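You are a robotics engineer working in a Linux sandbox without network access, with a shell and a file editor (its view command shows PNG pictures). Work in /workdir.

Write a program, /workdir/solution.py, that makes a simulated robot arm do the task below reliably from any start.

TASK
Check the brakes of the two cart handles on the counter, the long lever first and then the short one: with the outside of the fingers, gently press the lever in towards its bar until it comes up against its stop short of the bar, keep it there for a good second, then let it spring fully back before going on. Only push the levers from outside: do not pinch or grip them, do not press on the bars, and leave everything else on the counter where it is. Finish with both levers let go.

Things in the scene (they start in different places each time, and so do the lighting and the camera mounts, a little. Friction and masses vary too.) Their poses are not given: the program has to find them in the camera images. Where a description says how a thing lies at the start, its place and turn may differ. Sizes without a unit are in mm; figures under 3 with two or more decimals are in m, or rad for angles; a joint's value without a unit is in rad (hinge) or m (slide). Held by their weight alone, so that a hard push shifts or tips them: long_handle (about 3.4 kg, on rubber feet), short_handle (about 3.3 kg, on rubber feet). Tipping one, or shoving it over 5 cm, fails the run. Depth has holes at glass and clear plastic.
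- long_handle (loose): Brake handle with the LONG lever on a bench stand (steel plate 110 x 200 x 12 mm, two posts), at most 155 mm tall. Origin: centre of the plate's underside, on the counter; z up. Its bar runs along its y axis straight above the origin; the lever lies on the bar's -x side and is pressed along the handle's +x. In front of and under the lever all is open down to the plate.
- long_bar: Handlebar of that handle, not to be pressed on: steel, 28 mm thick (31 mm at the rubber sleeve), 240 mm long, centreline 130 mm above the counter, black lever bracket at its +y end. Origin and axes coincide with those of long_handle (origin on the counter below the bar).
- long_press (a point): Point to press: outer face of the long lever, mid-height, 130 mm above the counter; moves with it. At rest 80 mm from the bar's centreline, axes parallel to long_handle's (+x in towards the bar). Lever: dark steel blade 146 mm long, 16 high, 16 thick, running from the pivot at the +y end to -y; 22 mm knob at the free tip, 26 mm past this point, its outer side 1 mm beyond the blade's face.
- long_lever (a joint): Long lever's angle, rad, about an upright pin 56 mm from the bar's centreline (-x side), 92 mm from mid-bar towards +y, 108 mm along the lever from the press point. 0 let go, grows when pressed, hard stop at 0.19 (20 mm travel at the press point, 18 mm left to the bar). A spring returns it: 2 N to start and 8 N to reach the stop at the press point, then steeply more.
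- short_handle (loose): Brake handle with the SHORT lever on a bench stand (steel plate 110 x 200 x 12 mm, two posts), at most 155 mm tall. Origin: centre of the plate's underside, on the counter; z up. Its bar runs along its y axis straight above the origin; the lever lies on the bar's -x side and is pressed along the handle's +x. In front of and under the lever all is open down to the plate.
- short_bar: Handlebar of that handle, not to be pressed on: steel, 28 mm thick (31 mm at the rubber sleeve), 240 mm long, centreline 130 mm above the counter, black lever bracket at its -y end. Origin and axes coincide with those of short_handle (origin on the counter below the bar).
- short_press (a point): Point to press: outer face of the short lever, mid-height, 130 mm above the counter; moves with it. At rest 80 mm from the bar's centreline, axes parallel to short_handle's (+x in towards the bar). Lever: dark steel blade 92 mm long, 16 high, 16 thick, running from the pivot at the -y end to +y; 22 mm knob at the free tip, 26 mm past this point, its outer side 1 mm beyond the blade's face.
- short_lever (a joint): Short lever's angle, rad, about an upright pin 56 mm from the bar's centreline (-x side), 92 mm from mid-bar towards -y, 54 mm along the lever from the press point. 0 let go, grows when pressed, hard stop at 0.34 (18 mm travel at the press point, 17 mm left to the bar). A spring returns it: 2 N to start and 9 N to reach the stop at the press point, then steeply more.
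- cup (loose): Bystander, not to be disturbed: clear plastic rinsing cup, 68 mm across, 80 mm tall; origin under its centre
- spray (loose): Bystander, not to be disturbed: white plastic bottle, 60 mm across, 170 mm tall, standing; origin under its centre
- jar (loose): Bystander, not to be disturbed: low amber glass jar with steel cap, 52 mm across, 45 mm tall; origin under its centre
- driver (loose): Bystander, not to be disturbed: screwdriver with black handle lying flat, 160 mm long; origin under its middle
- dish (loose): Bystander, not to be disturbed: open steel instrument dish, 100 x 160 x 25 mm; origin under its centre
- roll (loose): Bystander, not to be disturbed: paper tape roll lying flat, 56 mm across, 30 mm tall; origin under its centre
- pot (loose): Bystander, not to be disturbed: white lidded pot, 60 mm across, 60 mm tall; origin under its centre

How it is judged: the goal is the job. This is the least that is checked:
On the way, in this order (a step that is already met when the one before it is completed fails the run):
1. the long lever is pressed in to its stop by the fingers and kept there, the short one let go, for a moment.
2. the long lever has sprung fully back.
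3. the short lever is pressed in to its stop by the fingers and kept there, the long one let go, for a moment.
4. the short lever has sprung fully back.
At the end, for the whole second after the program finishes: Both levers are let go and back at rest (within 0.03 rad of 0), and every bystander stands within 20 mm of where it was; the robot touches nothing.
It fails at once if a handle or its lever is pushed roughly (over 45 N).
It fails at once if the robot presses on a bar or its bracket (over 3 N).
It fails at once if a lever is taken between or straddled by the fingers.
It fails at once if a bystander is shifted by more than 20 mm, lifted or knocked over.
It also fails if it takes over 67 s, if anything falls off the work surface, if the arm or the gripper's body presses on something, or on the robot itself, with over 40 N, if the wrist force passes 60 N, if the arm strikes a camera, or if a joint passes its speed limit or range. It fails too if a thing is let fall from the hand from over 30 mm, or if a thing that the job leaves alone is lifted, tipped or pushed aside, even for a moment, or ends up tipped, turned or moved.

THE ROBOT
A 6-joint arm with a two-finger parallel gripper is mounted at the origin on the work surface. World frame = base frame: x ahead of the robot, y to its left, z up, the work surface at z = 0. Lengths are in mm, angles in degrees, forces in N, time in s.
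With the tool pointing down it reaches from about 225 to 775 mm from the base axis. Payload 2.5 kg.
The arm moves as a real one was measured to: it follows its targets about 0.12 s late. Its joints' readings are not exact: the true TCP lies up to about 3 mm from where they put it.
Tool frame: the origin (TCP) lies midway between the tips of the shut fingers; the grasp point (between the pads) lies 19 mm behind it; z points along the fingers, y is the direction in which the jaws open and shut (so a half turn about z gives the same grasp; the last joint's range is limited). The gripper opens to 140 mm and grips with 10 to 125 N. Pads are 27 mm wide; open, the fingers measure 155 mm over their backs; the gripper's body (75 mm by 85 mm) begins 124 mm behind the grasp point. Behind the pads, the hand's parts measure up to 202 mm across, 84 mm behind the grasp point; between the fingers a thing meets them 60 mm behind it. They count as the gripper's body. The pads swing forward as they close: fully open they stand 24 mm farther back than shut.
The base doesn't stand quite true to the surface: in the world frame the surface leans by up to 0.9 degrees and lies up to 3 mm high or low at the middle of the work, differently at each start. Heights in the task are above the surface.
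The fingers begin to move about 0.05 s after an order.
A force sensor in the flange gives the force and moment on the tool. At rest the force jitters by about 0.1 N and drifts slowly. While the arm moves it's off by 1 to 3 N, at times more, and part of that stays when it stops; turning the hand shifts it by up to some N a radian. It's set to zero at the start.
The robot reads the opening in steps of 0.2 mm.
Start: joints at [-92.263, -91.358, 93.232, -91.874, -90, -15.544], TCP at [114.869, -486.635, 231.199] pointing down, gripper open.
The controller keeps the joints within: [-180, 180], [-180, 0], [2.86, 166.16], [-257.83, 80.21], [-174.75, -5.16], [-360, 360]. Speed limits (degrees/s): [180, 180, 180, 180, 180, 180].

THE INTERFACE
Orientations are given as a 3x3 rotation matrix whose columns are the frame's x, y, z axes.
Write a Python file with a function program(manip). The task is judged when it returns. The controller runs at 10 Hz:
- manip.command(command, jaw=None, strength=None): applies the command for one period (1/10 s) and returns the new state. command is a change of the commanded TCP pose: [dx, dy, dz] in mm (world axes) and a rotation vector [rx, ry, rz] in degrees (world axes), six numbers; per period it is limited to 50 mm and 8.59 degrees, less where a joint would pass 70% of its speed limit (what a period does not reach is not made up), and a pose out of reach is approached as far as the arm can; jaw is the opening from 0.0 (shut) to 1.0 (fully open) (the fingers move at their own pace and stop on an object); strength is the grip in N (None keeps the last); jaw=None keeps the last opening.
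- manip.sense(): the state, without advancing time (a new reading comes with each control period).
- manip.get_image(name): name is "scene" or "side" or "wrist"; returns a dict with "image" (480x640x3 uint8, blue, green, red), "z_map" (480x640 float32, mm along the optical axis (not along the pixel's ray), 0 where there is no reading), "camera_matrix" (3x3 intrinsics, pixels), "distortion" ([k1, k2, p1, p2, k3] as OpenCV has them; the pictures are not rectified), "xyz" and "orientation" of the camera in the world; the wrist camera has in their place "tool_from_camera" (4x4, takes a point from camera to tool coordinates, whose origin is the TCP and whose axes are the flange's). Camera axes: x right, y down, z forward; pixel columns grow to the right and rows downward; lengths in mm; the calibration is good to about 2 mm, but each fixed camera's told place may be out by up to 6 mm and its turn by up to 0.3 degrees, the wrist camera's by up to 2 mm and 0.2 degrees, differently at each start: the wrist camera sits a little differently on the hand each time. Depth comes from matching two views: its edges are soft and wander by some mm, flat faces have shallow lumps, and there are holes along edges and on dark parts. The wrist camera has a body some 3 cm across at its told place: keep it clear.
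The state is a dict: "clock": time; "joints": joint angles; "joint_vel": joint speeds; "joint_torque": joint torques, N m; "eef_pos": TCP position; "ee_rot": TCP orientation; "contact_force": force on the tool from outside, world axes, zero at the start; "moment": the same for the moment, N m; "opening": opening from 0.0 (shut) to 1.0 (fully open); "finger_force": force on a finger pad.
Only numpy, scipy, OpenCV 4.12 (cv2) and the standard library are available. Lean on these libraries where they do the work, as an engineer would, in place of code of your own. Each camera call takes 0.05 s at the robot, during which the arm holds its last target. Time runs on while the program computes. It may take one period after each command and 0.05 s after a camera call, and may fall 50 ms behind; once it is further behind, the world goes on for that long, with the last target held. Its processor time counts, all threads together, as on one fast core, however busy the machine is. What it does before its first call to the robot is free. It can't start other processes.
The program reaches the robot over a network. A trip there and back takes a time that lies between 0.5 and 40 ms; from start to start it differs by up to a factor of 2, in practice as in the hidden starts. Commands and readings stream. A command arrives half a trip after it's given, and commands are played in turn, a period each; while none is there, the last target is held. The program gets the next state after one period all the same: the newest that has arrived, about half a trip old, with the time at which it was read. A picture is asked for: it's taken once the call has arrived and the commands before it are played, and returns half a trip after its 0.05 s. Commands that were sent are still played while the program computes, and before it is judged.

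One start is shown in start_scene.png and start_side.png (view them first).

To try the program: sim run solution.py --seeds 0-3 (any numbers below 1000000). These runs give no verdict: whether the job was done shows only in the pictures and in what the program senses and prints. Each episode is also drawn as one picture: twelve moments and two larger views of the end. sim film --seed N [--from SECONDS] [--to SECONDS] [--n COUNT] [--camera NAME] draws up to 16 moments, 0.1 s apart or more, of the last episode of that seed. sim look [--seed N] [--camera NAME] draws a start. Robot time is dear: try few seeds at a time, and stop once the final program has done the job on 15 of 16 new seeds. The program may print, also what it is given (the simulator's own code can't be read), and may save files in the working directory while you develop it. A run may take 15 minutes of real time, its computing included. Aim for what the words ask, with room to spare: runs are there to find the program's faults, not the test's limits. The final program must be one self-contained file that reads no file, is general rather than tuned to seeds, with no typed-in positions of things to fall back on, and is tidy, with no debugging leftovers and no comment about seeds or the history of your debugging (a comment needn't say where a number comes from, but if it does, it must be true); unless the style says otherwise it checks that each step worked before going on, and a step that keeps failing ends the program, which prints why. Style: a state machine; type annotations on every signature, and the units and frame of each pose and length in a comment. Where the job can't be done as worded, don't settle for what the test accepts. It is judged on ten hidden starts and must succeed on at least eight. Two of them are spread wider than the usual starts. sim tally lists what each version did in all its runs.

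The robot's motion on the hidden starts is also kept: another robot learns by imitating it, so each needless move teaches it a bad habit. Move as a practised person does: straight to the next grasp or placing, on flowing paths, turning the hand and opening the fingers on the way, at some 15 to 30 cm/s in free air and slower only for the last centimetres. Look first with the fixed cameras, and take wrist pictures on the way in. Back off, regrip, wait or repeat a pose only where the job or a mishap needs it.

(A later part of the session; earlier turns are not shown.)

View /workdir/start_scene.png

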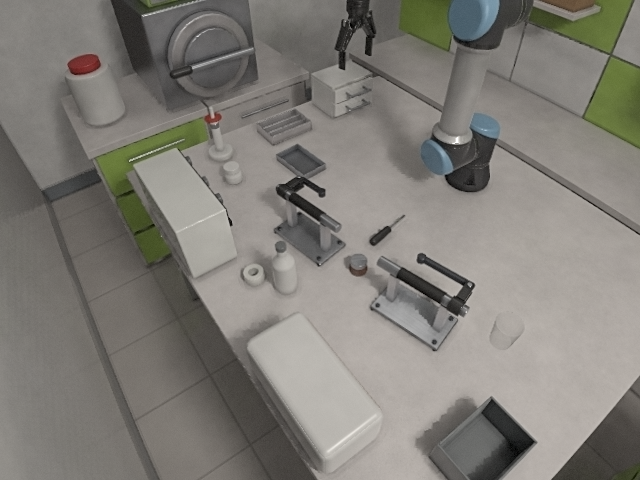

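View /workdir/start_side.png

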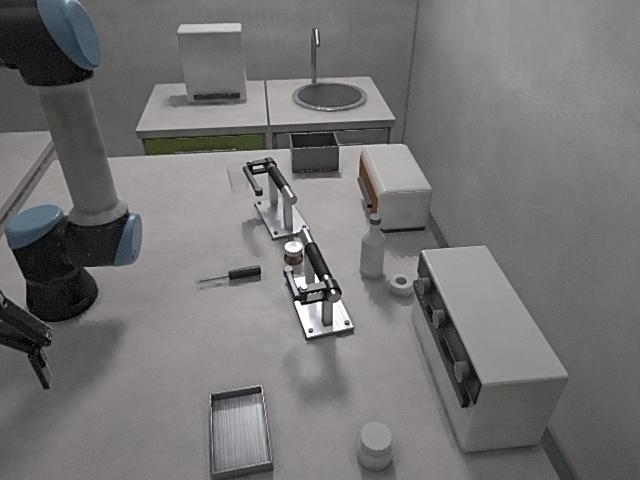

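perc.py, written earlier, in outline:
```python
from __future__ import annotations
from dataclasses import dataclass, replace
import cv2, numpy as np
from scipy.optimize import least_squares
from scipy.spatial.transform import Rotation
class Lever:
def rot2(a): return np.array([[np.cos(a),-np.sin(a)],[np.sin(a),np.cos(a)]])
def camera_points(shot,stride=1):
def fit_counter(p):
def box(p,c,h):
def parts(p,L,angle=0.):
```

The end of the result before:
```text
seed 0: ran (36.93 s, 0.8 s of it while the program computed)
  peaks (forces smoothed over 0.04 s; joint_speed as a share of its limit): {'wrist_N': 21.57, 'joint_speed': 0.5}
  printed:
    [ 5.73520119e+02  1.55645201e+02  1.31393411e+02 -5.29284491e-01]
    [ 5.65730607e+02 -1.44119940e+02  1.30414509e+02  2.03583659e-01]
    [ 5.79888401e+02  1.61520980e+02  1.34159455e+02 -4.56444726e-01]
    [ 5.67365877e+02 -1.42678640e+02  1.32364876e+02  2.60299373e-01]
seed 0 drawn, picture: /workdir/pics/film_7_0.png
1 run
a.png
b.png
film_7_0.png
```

```bash
cd /workdir; cat > t2.py <<'E'
from perc import *
import pickle
np.set_printoptions(precision=2,suppress=True,linewidth=150)
log,shots=pickle.load(open('data/exp1.pkl','rb'))
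X={s[4]:s[3] for s in shots}
for t,p,s in log:
    if t[-2:] in('go','up'):continue
    x=X['long' if t[0]=='l' else 'short'];R_=rot2(x[3])
    print(t,round(s['clock'],2),((p[:2]-x[:2])@R_)[0].round(1),(s['eef_pos'][:2]-x[:2])@R_,s['contact_force'][:2]@R_,s['contact_force'][2].round(2),s['moment'][:2]@R_,round(s['opening'],4),round(s['finger_force'],1))
ims=[s[1]['image'] for s in shots if s[0][-2:] in('go','wn','ld')]
cv2.imwrite('pics/a.png',np.vstack([np.hstack(ims[:3]),np.hstack(ims[3:])]))
ims=[cv2.applyColorMap(np.clip((s[1]['z_map']-130)*.8,0,255).astype(np.uint8),cv2.COLORMAP_TURBO) for s in shots if s[0][-2:] in('go','wn','ld')]
cv2.imwrite('pics/b.png',np.vstack([np.hstack(ims[:3]),np.hstack(ims[3:])]))
E
python3 t2.py
```

View /workdir/pics/a.png

View /workdir/pics/b.png

View /workdir/pics/film_7_0.png

```text
longdown 4.49 -113.9 [-113.95  -16.03] [ 5.65 -0.9 ] 0.01 [-0.03 -0.23] 0.0 0.0
longdown 4.59 -113.7 [-113.8   -16.03] [ 6.06 -0.67] 0.31 [-0.04 -0.2 ] 0.0 0.0
longdown 4.69 -113.4 [-113.62  -15.98] [ 5.68 -1.05] 0.9 [-0.03 -0.22] 0.0 0.0
longdown 4.79 -113.0 [-113.32  -15.96] [ 5.46 -0.77] 0.39 [-0.03 -0.19] 0.0 0.0
longdown 4.89 -112.5 [-112.92  -15.97] [ 5.65 -0.23] 0.58 [-0.01 -0.2 ] 0.0 0.0
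longdown 4.99 -112.0 [-112.49  -15.96] [ 5.95 -0.18] 0.72 [-0.02 -0.2 ] 0.0 0.0
longdown 5.09 -111.5 [-112.02  -15.97] [ 4.69 -0.17] -0.17 [-0.01 -0.17] 0.0 0.0
longdown 5.19 -111.0 [-111.54  -15.98] [ 4.93 -1.1 ] 0.34 [-0.02 -0.17] 0.0 0.0
longdown 5.29 -110.6 [-111.09  -15.98] [ 4.9  -0.14] 0.14 [ 0.   -0.19] 0.0 0.0
longdown 5.39 -110.3 [-110.72  -16.  ] [3.97 0.33] -0.07 [-0.   -0.18] 0.0 0.0
longdown 5.49 -110.1 [-110.43  -16.03] [ 4.42 -0.18] 0.47 [-0.   -0.16] 0.0 0.0
longdown 5.59 -110.0 [-110.22  -16.04] [3.29 0.02] 0.06 [-0.01 -0.16] 0.0 0.0
longdown 5.69 -110.0 [-110.08  -16.04] [ 4.   -0.04] 0.25 [-0.01 -0.15] 0.0 0.0
longdown 5.79 -110.0 [-110.04  -16.03] [ 4.31 -0.08] 0.63 [ 0.   -0.14] 0.0 0.0
longdown 5.89 -110.0 [-110.01  -16.  ] [3.77 0.08] 0.39 [-0.01 -0.15] 0.0 0.0
longdown 5.99 -110.0 [-110.    -15.98] [3.9  0.54] 0.05 [-0.01 -0.14] 0.0 0.0
longdown 6.09 -110.0 [-109.98  -15.98] [4.23 0.12] 0.36 [-0.01 -0.15] 0.0 0.0
longpress 6.25 -110.0 [-109.98  -16.  ] [3.91 0.28] 0.41 [-0.   -0.15] 0.0 0.0
longpress 6.35 -109.4 [-109.92  -16.02] [3.91 0.34] 0.59 [ 0.   -0.14] 0.0 0.0
longpress 6.45 -108.8 [-109.49  -15.98] [3.79 0.26] 0.33 [-0.   -0.15] 0.0 0.0
longpress 6.55 -108.2 [-108.92  -16.  ] [ 3.82 -0.  ] 0.3 [-0.01 -0.15] 0.0 0.0
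longpress 6.65 -107.6 [-108.31  -16.  ] [3.75 0.13] 0.04 [-0.02 -0.15] 0.0 0.0
longpress 6.75 -107.0 [-107.71  -16.  ] [3.73 0.54] 0.5 [ 0.01 -0.13] 0.0 0.0
longpress 6.85 -106.4 [-107.12  -15.99] [3.81 0.35] 0.23 [ 0.   -0.12] 0.0 0.0
longpress 6.95 -105.8 [-106.52  -16.  ] [3.24 0.33] 0.39 [ 0.02 -0.13] 0.0 0.0
longpress 7.05 -105.2 [-105.93  -15.99] [3.59 0.03] 0.18 [-0.01 -0.13] 0.0 0.0
longpress 7.15 -104.6 [-105.33  -16.  ] [3.21 0.22] 0.03 [-0.01 -0.12] 0.0 0.0
longpress 7.25 -104.0 [-104.72  -15.99] [3.31 0.26] -0.3 [-0.   -0.12] 0.0 0.0
longpress 7.35 -103.4 [-104.12  -16.01] [3.61 0.61] 0.24 [ 0.   -0.13] 0.0 0.0
longpress 7.45 -102.8 [-103.5   -15.99] [3.78 0.21] 0.02 [-0.01 -0.14] 0.0 0.0
longpress 7.55 -102.2 [-102.91  -15.98] [3.64 0.4 ] 0.12 [-0.   -0.13] 0.0 0.0
longpress 7.65 -101.6 [-102.32  -15.99] [3.73 0.23] -0.01 [-0.01 -0.14] 0.0 0.0
longpress 7.75 -101.0 [-101.72  -15.98] [3.48 0.47] -0.3 [ 0.03 -0.13] 0.0 0.0
longpress 7.85 -100.4 [-101.11  -15.99] [3.71 0.39] -0.16 [-0.   -0.12] 0.0 0.0
longpress 7.95 -99.8 [-100.52  -16.  ] [3.69 0.57] -0.08 [ 0.   -0.12] 0.0 0.0
longpress 8.05 -99.2 [-99.93 -16.01] [3.62 0.75] -0.29 [ 0.01 -0.13] 0.0 0.0
longpress 8.15 -98.6 [-99.32 -16.02] [3.5  0.54] 0.1 [ 0.02 -0.14] 0.0 0.0
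longpress 8.25 -98.0 [-98.71 -15.99] [3.7  0.09] 0.32 [-0.02 -0.13] 0.0 0.0
longpress 8.35 -97.4 [-98.11 -16.  ] [ 3.45 -0.13] 0.56 [-0.01 -0.12] 0.0 0.0
longpress 8.45 -96.8 [-97.52 -16.01] [3.39 0.33] 0.47 [ 0.02 -0.13] 0.0 0.0
longpress 8.55 -96.2 [-96.94 -15.99] [3.35 0.18] -0.05 [-0.01 -0.13] 0.0 0.0
longpress 8.65 -95.6 [-96.33 -16.  ] [ 3.73 -0.14] -0.16 [-0.   -0.15] 0.0 0.0
longpress 8.75 -95.0 [-95.73 -15.99] [3.5  0.23] -0.14 [ 0.02 -0.14] 0.0 0.0
longpress 8.85 -94.4 [-95.1  -16.01] [3.46 0.3 ] -0.15 [ 0.01 -0.14] 0.0 0.0
longpress 8.95 -93.8 [-94.53 -15.98] [ 3.06 -0.  ] 0.09 [-0.02 -0.14] 0.0 0.0
longpress 9.05 -93.2 [-93.9  -15.99] [ 3.41 -0.3 ] -0.1 [-0.03 -0.12] 0.0 0.0
longpress 9.15 -92.6 [-93.32 -16.  ] [ 3.5  -0.03] 0.05 [-0.   -0.12] 0.0 0.0
longpress 9.25 -92.0 [-92.71 -15.98] [3.34 0.01] 0.23 [-0.03 -0.13] 0.0 0.0
longpress 9.35 -91.4 [-92.11 -16.  ] [3.74 0.14] 0.04 [-0.02 -0.13] 0.0 0.0
longpress 9.45 -90.8 [-91.5  -16.01] [3.47 0.12] -0.05 [-0.01 -0.12] 0.0 0.0
longpress 9.55 -90.2 [-90.91 -15.98] [3.57 0.11] -0.04 [-0.   -0.13] 0.0 0.0
longpress 9.65 -89.6 [-90.45 -16.  ] [ 1.89 -0.53] 0.86 [-0.08  0.43] -0.0 0.9
longpress 9.75 -89.0 [-89.95 -16.05] [ 1.15 -1.34] 1.11 [-0.33  0.62] -0.0 1.2
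longpress 9.85 -88.4 [-89.39 -16.14] [ 1.17 -1.43] 1.69 [-0.53  0.73] -0.0 1.3
longpress 9.95 -87.8 [-88.8  -16.17] [ 0.72 -2.2 ] 1.96 [-0.77  0.81] -0.0 1.4
longpress 10.05 -87.2 [-88.24 -16.25] [ 0.26 -2.96] 1.72 [-0.97  0.89] -0.0 1.5
longpress 10.15 -86.6 [-87.67 -16.31] [ 0.2  -3.02] 1.94 [-1.13  0.96] -0.0 1.7
longpress 10.25 -86.0 [-87.07 -16.36] [-0.26 -3.77] 2.32 [-1.26  1.01] -0.0 1.8
longpress 10.35 -85.4 [-86.52 -16.39] [ 0.04 -3.79] 1.76 [-1.27  1.04] -0.0 1.8
longpress 10.45 -84.8 [-85.92 -16.43] [-0.4  -3.87] 1.68 [-1.39  1.13] -0.0 1.9
longpress 10.55 -84.2 [-85.36 -16.45] [-0.49 -4.09] 1.89 [-1.5   1.19] -0.0 2.0
longpress 10.65 -83.6 [-84.78 -16.5 ] [-0.55 -4.53] 2.07 [-1.61  1.24] -0.0 2.1
longpress 10.75 -83.0 [-84.17 -16.54] [-1.22 -4.94] 1.92 [-1.68  1.29] -0.0 2.2
longpress 10.85 -82.4 [-83.61 -16.57] [-1.06 -4.89] 1.81 [-1.71  1.31] -0.0 2.3
longpress 10.95 -81.8 [-83.04 -16.61] [-1.14 -5.43] 1.91 [-1.92  1.4 ] -0.0 2.4
longpress 11.05 -81.2 [-82.44 -16.64] [-1.18 -5.51] 1.76 [-1.97  1.44] -0.0 2.5
longpress 11.15 -80.6 [-81.86 -16.68] [-1.65 -6.15] 1.46 [-2.09  1.5 ] -0.0 2.6
longpress 11.25 -80.0 [-81.27 -16.7 ] [-1.72 -6.33] 1.52 [-2.11  1.54] -0.0 2.7
longpress 11.35 -79.4 [-80.69 -16.72] [-2.1  -6.72] 1.57 [-2.26  1.6 ] -0.0 2.8
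longpress 11.45 -78.8 [-80.12 -16.75] [-2.25 -6.98] 1.58 [-2.33  1.63] -0.0 2.9
longpress 11.55 -78.2 [-79.54 -16.81] [-2.1 -6.8] 1.87 [-2.43  1.68] -0.0 3.0
longpress 11.65 -77.6 [-78.95 -16.85] [-2.41 -7.2 ] 2.18 [-2.51  1.71] -0.0 3.1
longpress 11.75 -77.0 [-78.34 -16.89] [-2.05 -7.91] 1.98 [-2.6   1.75] -0.0 3.2
longpress 11.85 -76.4 [-77.75 -16.9 ] [-2.45 -8.05] 2.04 [-2.66  1.79] -0.0 3.3
longpress 11.95 -75.8 [-77.2  -16.93] [-2.07 -7.93] 1.52 [-2.72  1.83] -0.0 3.3
longpress 12.05 -75.2 [-76.6  -16.97] [-2.74 -8.55] 1.79 [-2.88  1.86] -0.0 3.5
longpress 12.15 -74.6 [-76.   -16.99] [-2.45 -8.57] 2.0 [-2.93  1.92] -0.0 3.5
longpress 12.25 -74.0 [-75.42 -17.05] [-2.87 -8.75] 2.2 [-3.06  1.98] -0.0 3.6
longpress 12.35 -73.4 [-74.84 -17.07] [-2.99 -8.97] 2.16 [-3.13  2.  ] -0.0 3.7
longpress 12.45 -72.8 [-74.23 -17.11] [-3.43 -9.63] 2.52 [-3.22  2.02] -0.0 3.8
longpress 12.55 -72.2 [-73.65 -17.12] [-3.21 -9.49] 2.56 [-3.28  2.05] -0.0 3.9
longpress 12.65 -71.6 [-73.06 -17.15] [-3.28 -9.73] 2.66 [-3.37  2.11] -0.0 4.0
longpress 12.75 -71.0 [-72.43 -17.2 ] [ -3.68 -10.36] 2.85 [-3.49  2.13] -0.0 4.1
longpress 12.85 -70.4 [-71.85 -17.24] [ -3.67 -10.53] 2.81 [-3.6   2.17] -0.0 4.2
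longpress 12.95 -69.8 [-71.27 -17.26] [ -3.73 -11.02] 2.86 [-3.68  2.22] -0.0 4.3
longpress 13.05 -69.2 [-70.68 -17.28] [ -3.56 -11.26] 3.06 [-3.78  2.24] -0.0 4.4
longpress 13.15 -68.6 [-70.11 -17.3 ] [ -3.44 -11.17] 2.96 [-3.79  2.27] -0.0 4.5
longpress 13.25 -68.0 [-69.53 -17.33] [ -3.93 -11.6 ] 3.18 [-3.9   2.29] -0.0 4.6
longpress 13.35 -67.4 [-68.89 -17.37] [ -4.06 -12.  ] 3.39 [-3.97  2.36] -0.0 4.7
longpress 13.45 -66.8 [-68.28 -17.4 ] [ -4.75 -12.13] 3.58 [-4.04  2.4 ] -0.0 4.8
longpress 13.55 -66.2 [-67.71 -17.42] [ -4.67 -12.34] 3.4 [-4.13  2.42] -0.0 4.9
longpress 13.65 -65.6 [-67.19 -17.44] [ -6.1  -12.66] 4.13 [-4.25  2.91] -0.0 5.7
longpress 13.75 -65.0 [-66.85 -17.43] [ -8.67 -13.34] 5.95 [-4.39  3.71] -0.0 7.0
longhold 13.85 -65.0 [-66.56 -17.42] [-10.49 -13.61] 7.32 [-4.53  4.4 ] -0.0 8.1
longhold 13.95 -65.0 [-66.51 -17.43] [-11.36 -13.73] 7.62 [-4.58  4.56] -0.0 8.3
longhold 14.05 -65.0 [-66.48 -17.4 ] [-11.48 -13.79] 7.57 [-4.59  4.59] -0.0 8.4
longhold 14.15 -65.0 [-66.48 -17.41] [-11.39 -13.66] 7.66 [-4.6   4.59] -0.0 8.4
longhold 14.25 -65.0 [-66.47 -17.41] [-11.3  -13.83] 7.81 [-4.61  4.58] -0.0 8.4
longhold 14.35 -65.0 [-66.45 -17.4 ] [-11.15 -13.93] 7.75 [-4.6   4.59] -0.0 8.4
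longhold 14.45 -65.0 [-66.49 -17.4 ] [-11.33 -13.98] 7.67 [-4.57  4.59] -0.0 8.4
longhold 14.55 -65.0 [-66.47 -17.39] [-11.36 -13.83] 7.68 [-4.6   4.58] -0.0 8.4
longhold 14.65 -65.0 [-66.46 -17.4 ] [-11.25 -13.86] 7.54 [-4.59  4.6 ] -0.0 8.4
longhold 14.75 -65.0 [-66.48 -17.4 ] [-11.29 -14.02] 7.67 [-4.6  4.6] -0.0 8.4
longhold 14.85 -65.0 [-66.48 -17.41] [-11.1  -14.03] 7.71 [-4.59  4.59] -0.0 8.4
longhold 14.95 -65.0 [-66.47 -17.41] [-11.31 -13.86] 7.39 [-4.6  4.6] -0.0 8.4
longhold 15.05 -65.0 [-66.49 -17.4 ] [-11.07 -13.84] 7.75 [-4.6  4.6] -0.0 8.4
longback 15.22 -65.6 [-66.54 -17.38] [-10.64 -13.61] 7.22 [-4.55  4.43] -0.0 8.1
longback 15.32 -67.2 [-66.92 -17.37] [ -7.79 -13.07] 5.74 [-4.34  3.62] -0.0 6.8
longback 15.42 -69.7 [-67.85 -17.38] [ -4.04 -12.29] 3.11 [-3.95  2.31] -0.0 4.7
longback 15.52 -72.9 [-70.05 -17.3 ] [ -3.22 -11.3 ] 2.74 [-3.61  2.16] -0.0 4.3
longback 15.62 -76.7 [-73.04 -17.13] [-1.34 -8.91] 2.55 [-3.06  1.95] -0.0 3.8
longback 15.72 -80.8 [-76.61 -16.91] [-0.92 -6.3 ] 1.58 [-2.28  1.68] -0.0 3.2
longback 15.82 -85.3 [-80.61 -16.6 ] [-0.22 -3.83] -0.05 [-1.28  1.36] -0.0 2.4
longback 15.92 -89.7 [-84.85 -16.2 ] [1.3  0.27] -1.6 [-0.02  0.87] -0.0 1.6
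longback 16.02 -94.2 [-89.1  -15.83] [2.5  1.79] -0.59 [0.57 0.41] -0.0 0.9
longback 16.12 -98.3 [-93.2  -15.95] [4.49 0.29] 0.07 [-0.01 -0.16] -0.0 0.0
longback 16.22 -102.1 [-97.32 -15.99] [4.39 0.05] 0.14 [-0.   -0.13] -0.0 0.0
longback 16.32 -105.3 [-101.14  -15.95] [4.05 0.16] 0.13 [-0.02 -0.15] -0.0 0.0
longback 16.42 -107.8 [-104.47  -15.98] [ 4.36 -0.43] -0.0 [-0.01 -0.15] -0.0 0.0
longback 16.52 -109.4 [-107.09  -15.98] [4.15 0.49] 0.19 [-0.01 -0.15] -0.0 0.0
longback 16.62 -110.0 [-108.86  -15.98] [4.32 0.14] -0.0 [-0.   -0.15] -0.0 0.0
longback 16.72 -110.0 [-109.71  -15.98] [3.95 0.61] 0.08 [-0.01 -0.14] -0.0 0.0
longback 16.82 -110.0 [-109.92  -16.  ] [4.39 0.45] -0.3 [ 0.   -0.17] -0.0 0.0
longback 16.92 -110.0 [-109.98  -15.98] [4.27 0.27] -0.08 [ 0.01 -0.16] -0.0 0.0
shortdown 22.07 -113.9 [-113.89  -32.73] [0.34 0.66] 0.06 [ 0.02 -0.01] -0.0 0.0
shortdown 22.18 -113.6 [-113.78  -32.87] [0.15 0.4 ] 0.49 [0. 0.] -0.0 0.0
shortdown 22.27 -113.3 [-113.58  -33.12] [0.01 0.24] 0.79 [0.02 0.01] -0.0 0.0
shortdown 22.38 -112.9 [-113.29  -33.53] [0.82 0.74] 0.89 [ 0.02 -0.01] -0.0 0.0
shortdown 22.48 -112.5 [-112.9   -34.06] [ 0.73 -0.29] 0.49 [-0.01 -0.02] -0.0 0.0
shortdown 22.57 -112.0 [-112.45  -34.64] [0.43 0.17] 1.07 [-0.03 -0.03] -0.0 0.0
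shortdown 22.68 -111.5 [-112.    -35.26] [ 0.78 -0.97] 0.3 [-0.03 -0.05] -0.0 0.0
shortdown 22.77 -111.0 [-111.52  -35.9 ] [ 1.23 -0.95] 0.22 [-0.03 -0.05] -0.0 0.0
shortdown 22.88 -110.6 [-111.1   -36.51] [2.06 0.02] 0.24 [-0.03 -0.06] -0.0 0.0
shortdown 22.98 -110.3 [-110.7   -37.03] [ 1.21 -0.76] 0.09 [-0.06 -0.04] -0.0 0.0
shortdown 23.07 -110.1 [-110.41  -37.44] [ 1.63 -1.53] 0.72 [-0.06 -0.05] -0.0 0.0
shortdown 23.18 -110.0 [-110.18  -37.75] [ 1.47 -0.69] -0.27 [-0.06 -0.05] -0.0 0.0
shortdown 23.27 -110.0 [-110.08  -37.9 ] [ 1.93 -0.83] -0.06 [-0.06 -0.05] -0.0 0.0
shortdown 23.38 -110.0 [-110.02  -37.98] [ 2.07 -0.85] 0.24 [-0.05 -0.07] -0.0 0.0
shortdown 23.48 -110.0 [-110.01  -38.  ] [ 2.03 -1.32] 0.41 [-0.05 -0.08] -0.0 0.0
shortdown 23.57 -110.0 [-109.99  -37.99] [ 2.01 -0.96] 0.59 [-0.06 -0.08] -0.0 0.0
shortdown 23.68 -110.0 [-109.98  -38.01] [ 1.9  -1.28] 0.7 [-0.06 -0.06] -0.0 0.0
shortpress 23.84 -110.0 [-109.98  -38.02] [ 2.03 -1.09] 0.69 [-0.04 -0.07] -0.0 0.0
shortpress 23.94 -109.4 [-109.88  -38.  ] [ 2.4  -1.03] 0.73 [-0.05 -0.05] -0.0 0.0
shortpress 24.04 -108.8 [-109.47  -38.  ] [ 1.89 -0.99] 0.11 [-0.06 -0.06] -0.0 0.0
shortpress 24.14 -108.2 [-108.92  -38.01] [ 1.97 -1.22] 0.26 [-0.05 -0.07] -0.0 0.0
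shortpress 24.24 -107.6 [-108.32  -38.  ] [ 2.28 -1.57] 0.19 [-0.05 -0.07] -0.0 0.0
shortpress 24.34 -107.0 [-107.72  -38.  ] [ 1.82 -1.8 ] 0.35 [-0.06 -0.06] -0.0 0.0
shortpress 24.44 -106.4 [-107.12  -38.01] [ 1.7  -1.47] 0.38 [-0.06 -0.05] -0.0 0.0
shortpress 24.54 -105.8 [-106.52  -38.01] [ 1.76 -1.21] 0.23 [-0.05 -0.06] -0.0 0.0
shortpress 24.64 -105.2 [-105.92  -38.02] [ 1.73 -1.07] 0.11 [-0.06 -0.06] -0.0 0.0
shortpress 24.74 -104.6 [-105.31  -38.02] [ 1.2 -1.3] 0.3 [-0.06 -0.05] -0.0 0.0
shortpress 24.84 -104.0 [-104.72  -38.03] [ 2.02 -1.01] 0.38 [-0.06 -0.07] -0.0 0.0
shortpress 24.94 -103.4 [-104.11  -38.02] [ 1.69 -1.04] -0.17 [-0.06 -0.04] -0.0 0.0
shortpress 25.04 -102.8 [-103.51  -38.03] [ 1.53 -1.48] 0.06 [-0.06 -0.04] -0.0 0.0
shortpress 25.14 -102.2 [-102.93  -38.01] [ 1.54 -1.46] 0.08 [-0.05 -0.05] -0.0 0.0
shortpress 25.24 -101.6 [-102.32  -38.  ] [ 1.53 -1.47] 0.17 [-0.04 -0.05] -0.0 0.0
shortpress 25.34 -101.0 [-101.73  -38.01] [ 1.42 -0.97] -0.06 [-0.03 -0.08] -0.0 0.0
shortpress 25.44 -100.4 [-101.14  -38.03] [ 1.64 -1.13] -0.09 [-0.05 -0.04] -0.0 0.0
shortpress 25.54 -99.8 [-100.52  -38.01] [ 1.62 -1.25] 0.2 [-0.05 -0.06] -0.0 0.0
shortpress 25.64 -99.2 [-99.92 -38.02] [ 1.58 -0.98] -0.06 [-0.05 -0.05] -0.0 0.0
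shortpress 25.74 -98.6 [-99.31 -38.02] [ 1.88 -1.12] 0.46 [-0.06 -0.04] -0.0 0.0
shortpress 25.84 -98.0 [-98.71 -38.  ] [ 1.44 -1.2 ] 0.43 [-0.04 -0.07] -0.0 0.0
shortpress 25.94 -97.4 [-98.11 -38.  ] [ 1.64 -1.43] 0.1 [-0.05 -0.04] -0.0 0.0
shortpress 26.04 -96.8 [-97.51 -38.02] [ 1.51 -1.43] 0.64 [-0.05 -0.07] -0.0 0.0
shortpress 26.14 -96.2 [-96.91 -38.03] [ 1.74 -1.45] 0.07 [-0.07 -0.06] -0.0 0.0
shortpress 26.24 -95.6 [-96.33 -38.  ] [ 1.27 -1.35] 0.28 [-0.04 -0.07] -0.0 0.0
shortpress 26.34 -95.0 [-95.74 -38.01] [ 1.48 -1.6 ] -0.17 [-0.05 -0.05] -0.0 0.0
shortpress 26.44 -94.4 [-95.13 -38.  ] [ 1.53 -1.48] 0.11 [-0.07 -0.02] -0.0 0.0
shortpress 26.54 -93.8 [-94.52 -38.04] [ 1.61 -1.21] 0.16 [-0.06 -0.05] -0.0 0.0
shortpress 26.64 -93.2 [-93.92 -38.02] [ 1.45 -1.48] -0.17 [-0.06 -0.04] -0.0 0.0
shortpress 26.74 -92.6 [-93.32 -38.02] [ 1.32 -1.36] -0.16 [-0.06 -0.05] -0.0 0.0
shortpress 26.84 -92.0 [-92.74 -38.02] [ 1.2 -1.5] 0.12 [-0.07 -0.05] -0.0 0.0
shortpress 26.94 -91.4 [-92.15 -38.01] [ 0.53 -1.1 ] 0.02 [-0.04  0.25] -0.0 0.4
shortpress 27.04 -90.8 [-91.73 -37.99] [-0.77 -0.79] 1.21 [0.18 0.67] -0.0 1.1
shortpress 27.14 -90.2 [-91.17 -37.89] [-1.06 -0.07] 0.95 [0.48 0.8 ] -0.0 1.3
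shortpress 27.24 -89.6 [-90.6  -37.79] [-1.27  1.41] 1.74 [0.76 0.91] -0.0 1.5
shortpress 27.34 -89.0 [-90.04 -37.69] [-1.43  1.95] 2.1 [1.02 1.03] -0.0 1.8
shortpress 27.44 -88.4 [-89.45 -37.59] [-2.06  2.86] 2.45 [1.29 1.12] -0.0 2.0
shortpress 27.54 -87.8 [-88.89 -37.51] [-1.94  3.09] 2.46 [1.42 1.2 ] -0.0 2.1
shortpress 27.64 -87.2 [-88.29 -37.47] [-2.69  3.89] 2.56 [1.63 1.29] -0.0 2.3
shortpress 27.74 -86.6 [-87.73 -37.4 ] [-2.91  4.09] 2.47 [1.79 1.38] -0.0 2.4
shortpress 27.84 -86.0 [-87.13 -37.36] [-3.16  4.41] 2.48 [1.85 1.42] -0.0 2.5
shortpress 27.94 -85.4 [-86.55 -37.27] [-3.42  4.67] 2.6 [2.03 1.5 ] -0.0 2.7
shortpress 28.04 -84.8 [-85.98 -37.19] [-3.43  5.31] 3.01 [2.16 1.54] -0.0 2.8
shortpress 28.14 -84.2 [-85.39 -37.15] [-3.53  6.25] 2.79 [2.38 1.65] -0.0 3.0
shortpress 28.24 -83.6 [-84.81 -37.08] [-3.89  6.04] 2.66 [2.41 1.66] -0.0 3.1
shortpress 28.34 -83.0 [-84.25 -37.05] [-3.93  6.96] 3.23 [2.6  1.73] -0.0 3.3
shortpress 28.44 -82.4 [-83.64 -36.98] [-4.11  7.14] 3.28 [2.77 1.78] -0.0 3.4
shortpress 28.54 -81.8 [-83.06 -36.9 ] [-3.9   7.26] 3.1 [2.91 1.83] -0.0 3.6
shortpress 28.64 -81.2 [-82.46 -36.85] [-4.4   8.22] 3.58 [3.13 1.86] -0.0 3.8
shortpress 28.74 -80.6 [-81.87 -36.81] [-4.45  8.36] 3.35 [3.13 1.87] -0.0 3.8
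shortpress 28.84 -80.0 [-81.29 -36.75] [-4.37  9.31] 3.5 [3.35 1.95] -0.0 4.0
shortpress 28.94 -79.4 [-80.69 -36.71] [-4.4   9.33] 3.96 [3.42 1.98] -0.0 4.1
shortpress 29.04 -78.8 [-80.09 -36.65] [-4.79  9.86] 3.9 [3.63 2.04] -0.0 4.3
shortpress 29.14 -78.2 [-79.5  -36.59] [-4.69  9.64] 4.06 [3.67 2.05] -0.0 4.4
shortpress 29.24 -77.6 [-78.91 -36.52] [-5.16 10.27] 4.11 [3.86 2.1 ] -0.0 4.6
shortpress 29.34 -77.0 [-78.31 -36.45] [-5.09 11.09] 4.62 [4.02 2.13] -0.0 4.7
shortpress 29.44 -76.4 [-77.71 -36.4 ] [-5.35 11.44] 4.31 [4.18 2.16] -0.0 4.8
shortpress 29.54 -75.8 [-77.09 -36.35] [-5.46 12.19] 4.72 [4.33 2.19] -0.0 5.0
shortpress 29.64 -75.2 [-76.49 -36.3 ] [-5.29 12.37] 4.59 [4.48 2.18] -0.0 5.1
shortpress 29.74 -74.6 [-75.9  -36.27] [-5.03 12.85] 5.1 [4.61 2.22] -0.0 5.3
shortpress 29.84 -74.0 [-75.3  -36.25] [-5.52 12.52] 5.04 [4.61 2.25] -0.0 5.3
shortpress 29.94 -73.4 [-74.72 -36.21] [-5.49 13.36] 5.07 [4.72 2.25] -0.0 5.5
shortpress 30.04 -72.8 [-74.08 -36.26] [-5.62 10.9 ] 4.75 [4.05 2.22] -0.0 5.1
shortpress 30.14 -72.2 [-73.52 -36.41] [-5.47 11.35] 4.83 [4.1  2.25] -0.0 5.3
shortpress 30.24 -71.6 [-72.94 -36.36] [-5.42 11.53] 4.8 [4.24 2.27] -0.0 5.4
shortpress 30.34 -71.0 [-72.34 -36.34] [-5.42 11.97] 5.08 [4.34 2.31] -0.0 5.5
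shortpress 30.44 -70.4 [-71.73 -36.31] [-5.52 12.06] 5.48 [4.45 2.33] -0.0 5.7
shortpress 30.54 -69.8 [-71.12 -36.31] [-5.69 12.43] 5.71 [4.54 2.38] -0.0 5.8
shortpress 30.64 -69.2 [-70.55 -36.26] [-6.08 12.97] 6.08 [4.66 2.46] -0.0 6.1
shortpress 30.74 -68.6 [-70.   -36.29] [-7.31 13.5 ] 6.78 [4.61 2.79] -0.0 6.6
shortpress 30.84 -68.0 [-69.48 -36.59] [-7.27 10.45] 5.69 [3.74 2.92] -0.0 6.3
shortpress 30.94 -67.4 [-69.05 -36.79] [-8.9   8.91] 5.88 [3.33 3.25] -0.0 6.6
shortpress 31.04 -66.8 [-68.56 -36.94] [-9.35  7.97] 5.24 [3.   3.55] -0.0 6.8
shorthold 31.14 -66.8 [-68.15 -37.06] [-9.63  7.58] 5.33 [2.77 3.67] -0.0 6.9
shorthold 31.24 -66.8 [-67.98 -37.06] [-9.68  7.55] 5.11 [2.77 3.71] -0.0 7.0
shorthold 31.34 -66.8 [-67.98 -37.08] [-9.97  7.37] 5.35 [2.76 3.73] -0.0 7.0
shorthold 31.44 -66.8 [-67.98 -37.09] [-9.69  7.33] 5.32 [2.74 3.72] -0.0 7.0
shorthold 31.54 -66.8 [-67.97 -37.12] [-9.79  7.41] 5.38 [2.73 3.73] -0.0 7.0
shorthold 31.64 -66.8 [-67.97 -37.12] [-9.88  7.34] 4.96 [2.75 3.72] -0.0 7.0
shorthold 31.74 -66.8 [-67.96 -37.09] [-9.75  7.43] 5.15 [2.77 3.73] -0.0 7.0
shorthold 31.84 -66.8 [-67.96 -37.09] [-9.95  7.45] 5.12 [2.75 3.72] -0.0 7.0
shorthold 31.94 -66.8 [-67.98 -37.08] [-9.7   7.54] 5.16 [2.76 3.72] -0.0 7.0
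shorthold 32.04 -66.8 [-67.97 -37.08] [-9.54  7.4 ] 4.93 [2.77 3.71] -0.0 7.0
shorthold 32.14 -66.8 [-67.96 -37.11] [-9.76  7.24] 5.22 [2.75 3.72] -0.0 7.0
shorthold 32.24 -66.8 [-67.97 -37.1 ] [-9.67  7.42] 5.05 [2.73 3.72] -0.0 7.0
shorthold 32.34 -66.8 [-67.98 -37.1 ] [-9.68  7.26] 5.13 [2.74 3.72] -0.0 7.0
shortback 32.5 -67.4 [-68.05 -37.12] [-9.22  7.53] 5.07 [2.71 3.54] -0.0 6.7
shortback 32.6 -68.9 [-68.47 -37.17] [-8.38  6.46] 4.67 [2.51 3.24] -0.0 6.2
shortback 32.7 -71.3 [-69.54 -37.14] [-4.57  5.4 ] 2.62 [2.18 2.21] -0.0 4.4
shortback 32.8 -74.4 [-71.61 -37.22] [-4.07  4.42] 1.72 [1.84 1.98] -0.0 3.9
shortback 32.9 -78.0 [-74.48 -37.39] [-3.31  3.07] 1.05 [1.35 1.78] -0.0 3.3
shortback 33.0 -82.0 [-77.9  -37.59] [-2.28  0.68] -0.26 [0.57 1.48] -0.0 2.5
shortback 33.1 -86.2 [-81.71 -38.  ] [-0.57 -2.17] -1.58 [-0.53  0.99] -0.0 1.5
shortback 33.2 -90.6 [-85.71 -38.24] [ 0.75 -3.07] -0.32 [-0.61  0.62] -0.0 1.0
shortback 33.3 -94.8 [-89.79 -38.19] [ 1.84 -2.16] -0.02 [-0.42  0.28] -0.0 0.6
shortback 33.4 -98.8 [-93.83 -38.05] [ 2.69 -0.95] 0.15 [-0.06 -0.09] -0.0 0.0
shortback 33.5 -102.4 [-97.85 -38.03] [ 2.67 -0.82] 0.25 [-0.04 -0.08] -0.0 0.0
shortback 33.6 -105.5 [-101.52  -38.05] [ 2.95 -1.72] -0.24 [-0.05 -0.07] -0.0 0.0
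shortback 33.7 -107.9 [-104.66  -38.07] [ 2.88 -1.19] 0.31 [-0.05 -0.07] -0.0 0.0
shortback 33.8 -109.4 [-107.19  -38.01] [ 2.92 -1.5 ] 0.23 [-0.06 -0.08] -0.0 0.0
shortback 33.9 -110.0 [-108.89  -38.03] [ 2.59 -1.67] 0.42 [-0.06 -0.07] -0.0 0.0
shortback 34.0 -110.0 [-109.72  -38.03] [ 2.58 -1.72] 0.45 [-0.05 -0.07] -0.0 0.0
shortback 34.1 -110.0 [-109.93  -38.  ] [ 2.47 -1.43] -0.03 [-0.06 -0.07] -0.0 0.0
shortback 34.2 -110.0 [-110.    -38.02] [ 2.62 -1.33] 0.07 [-0.07 -0.08] -0.0 0.0
```

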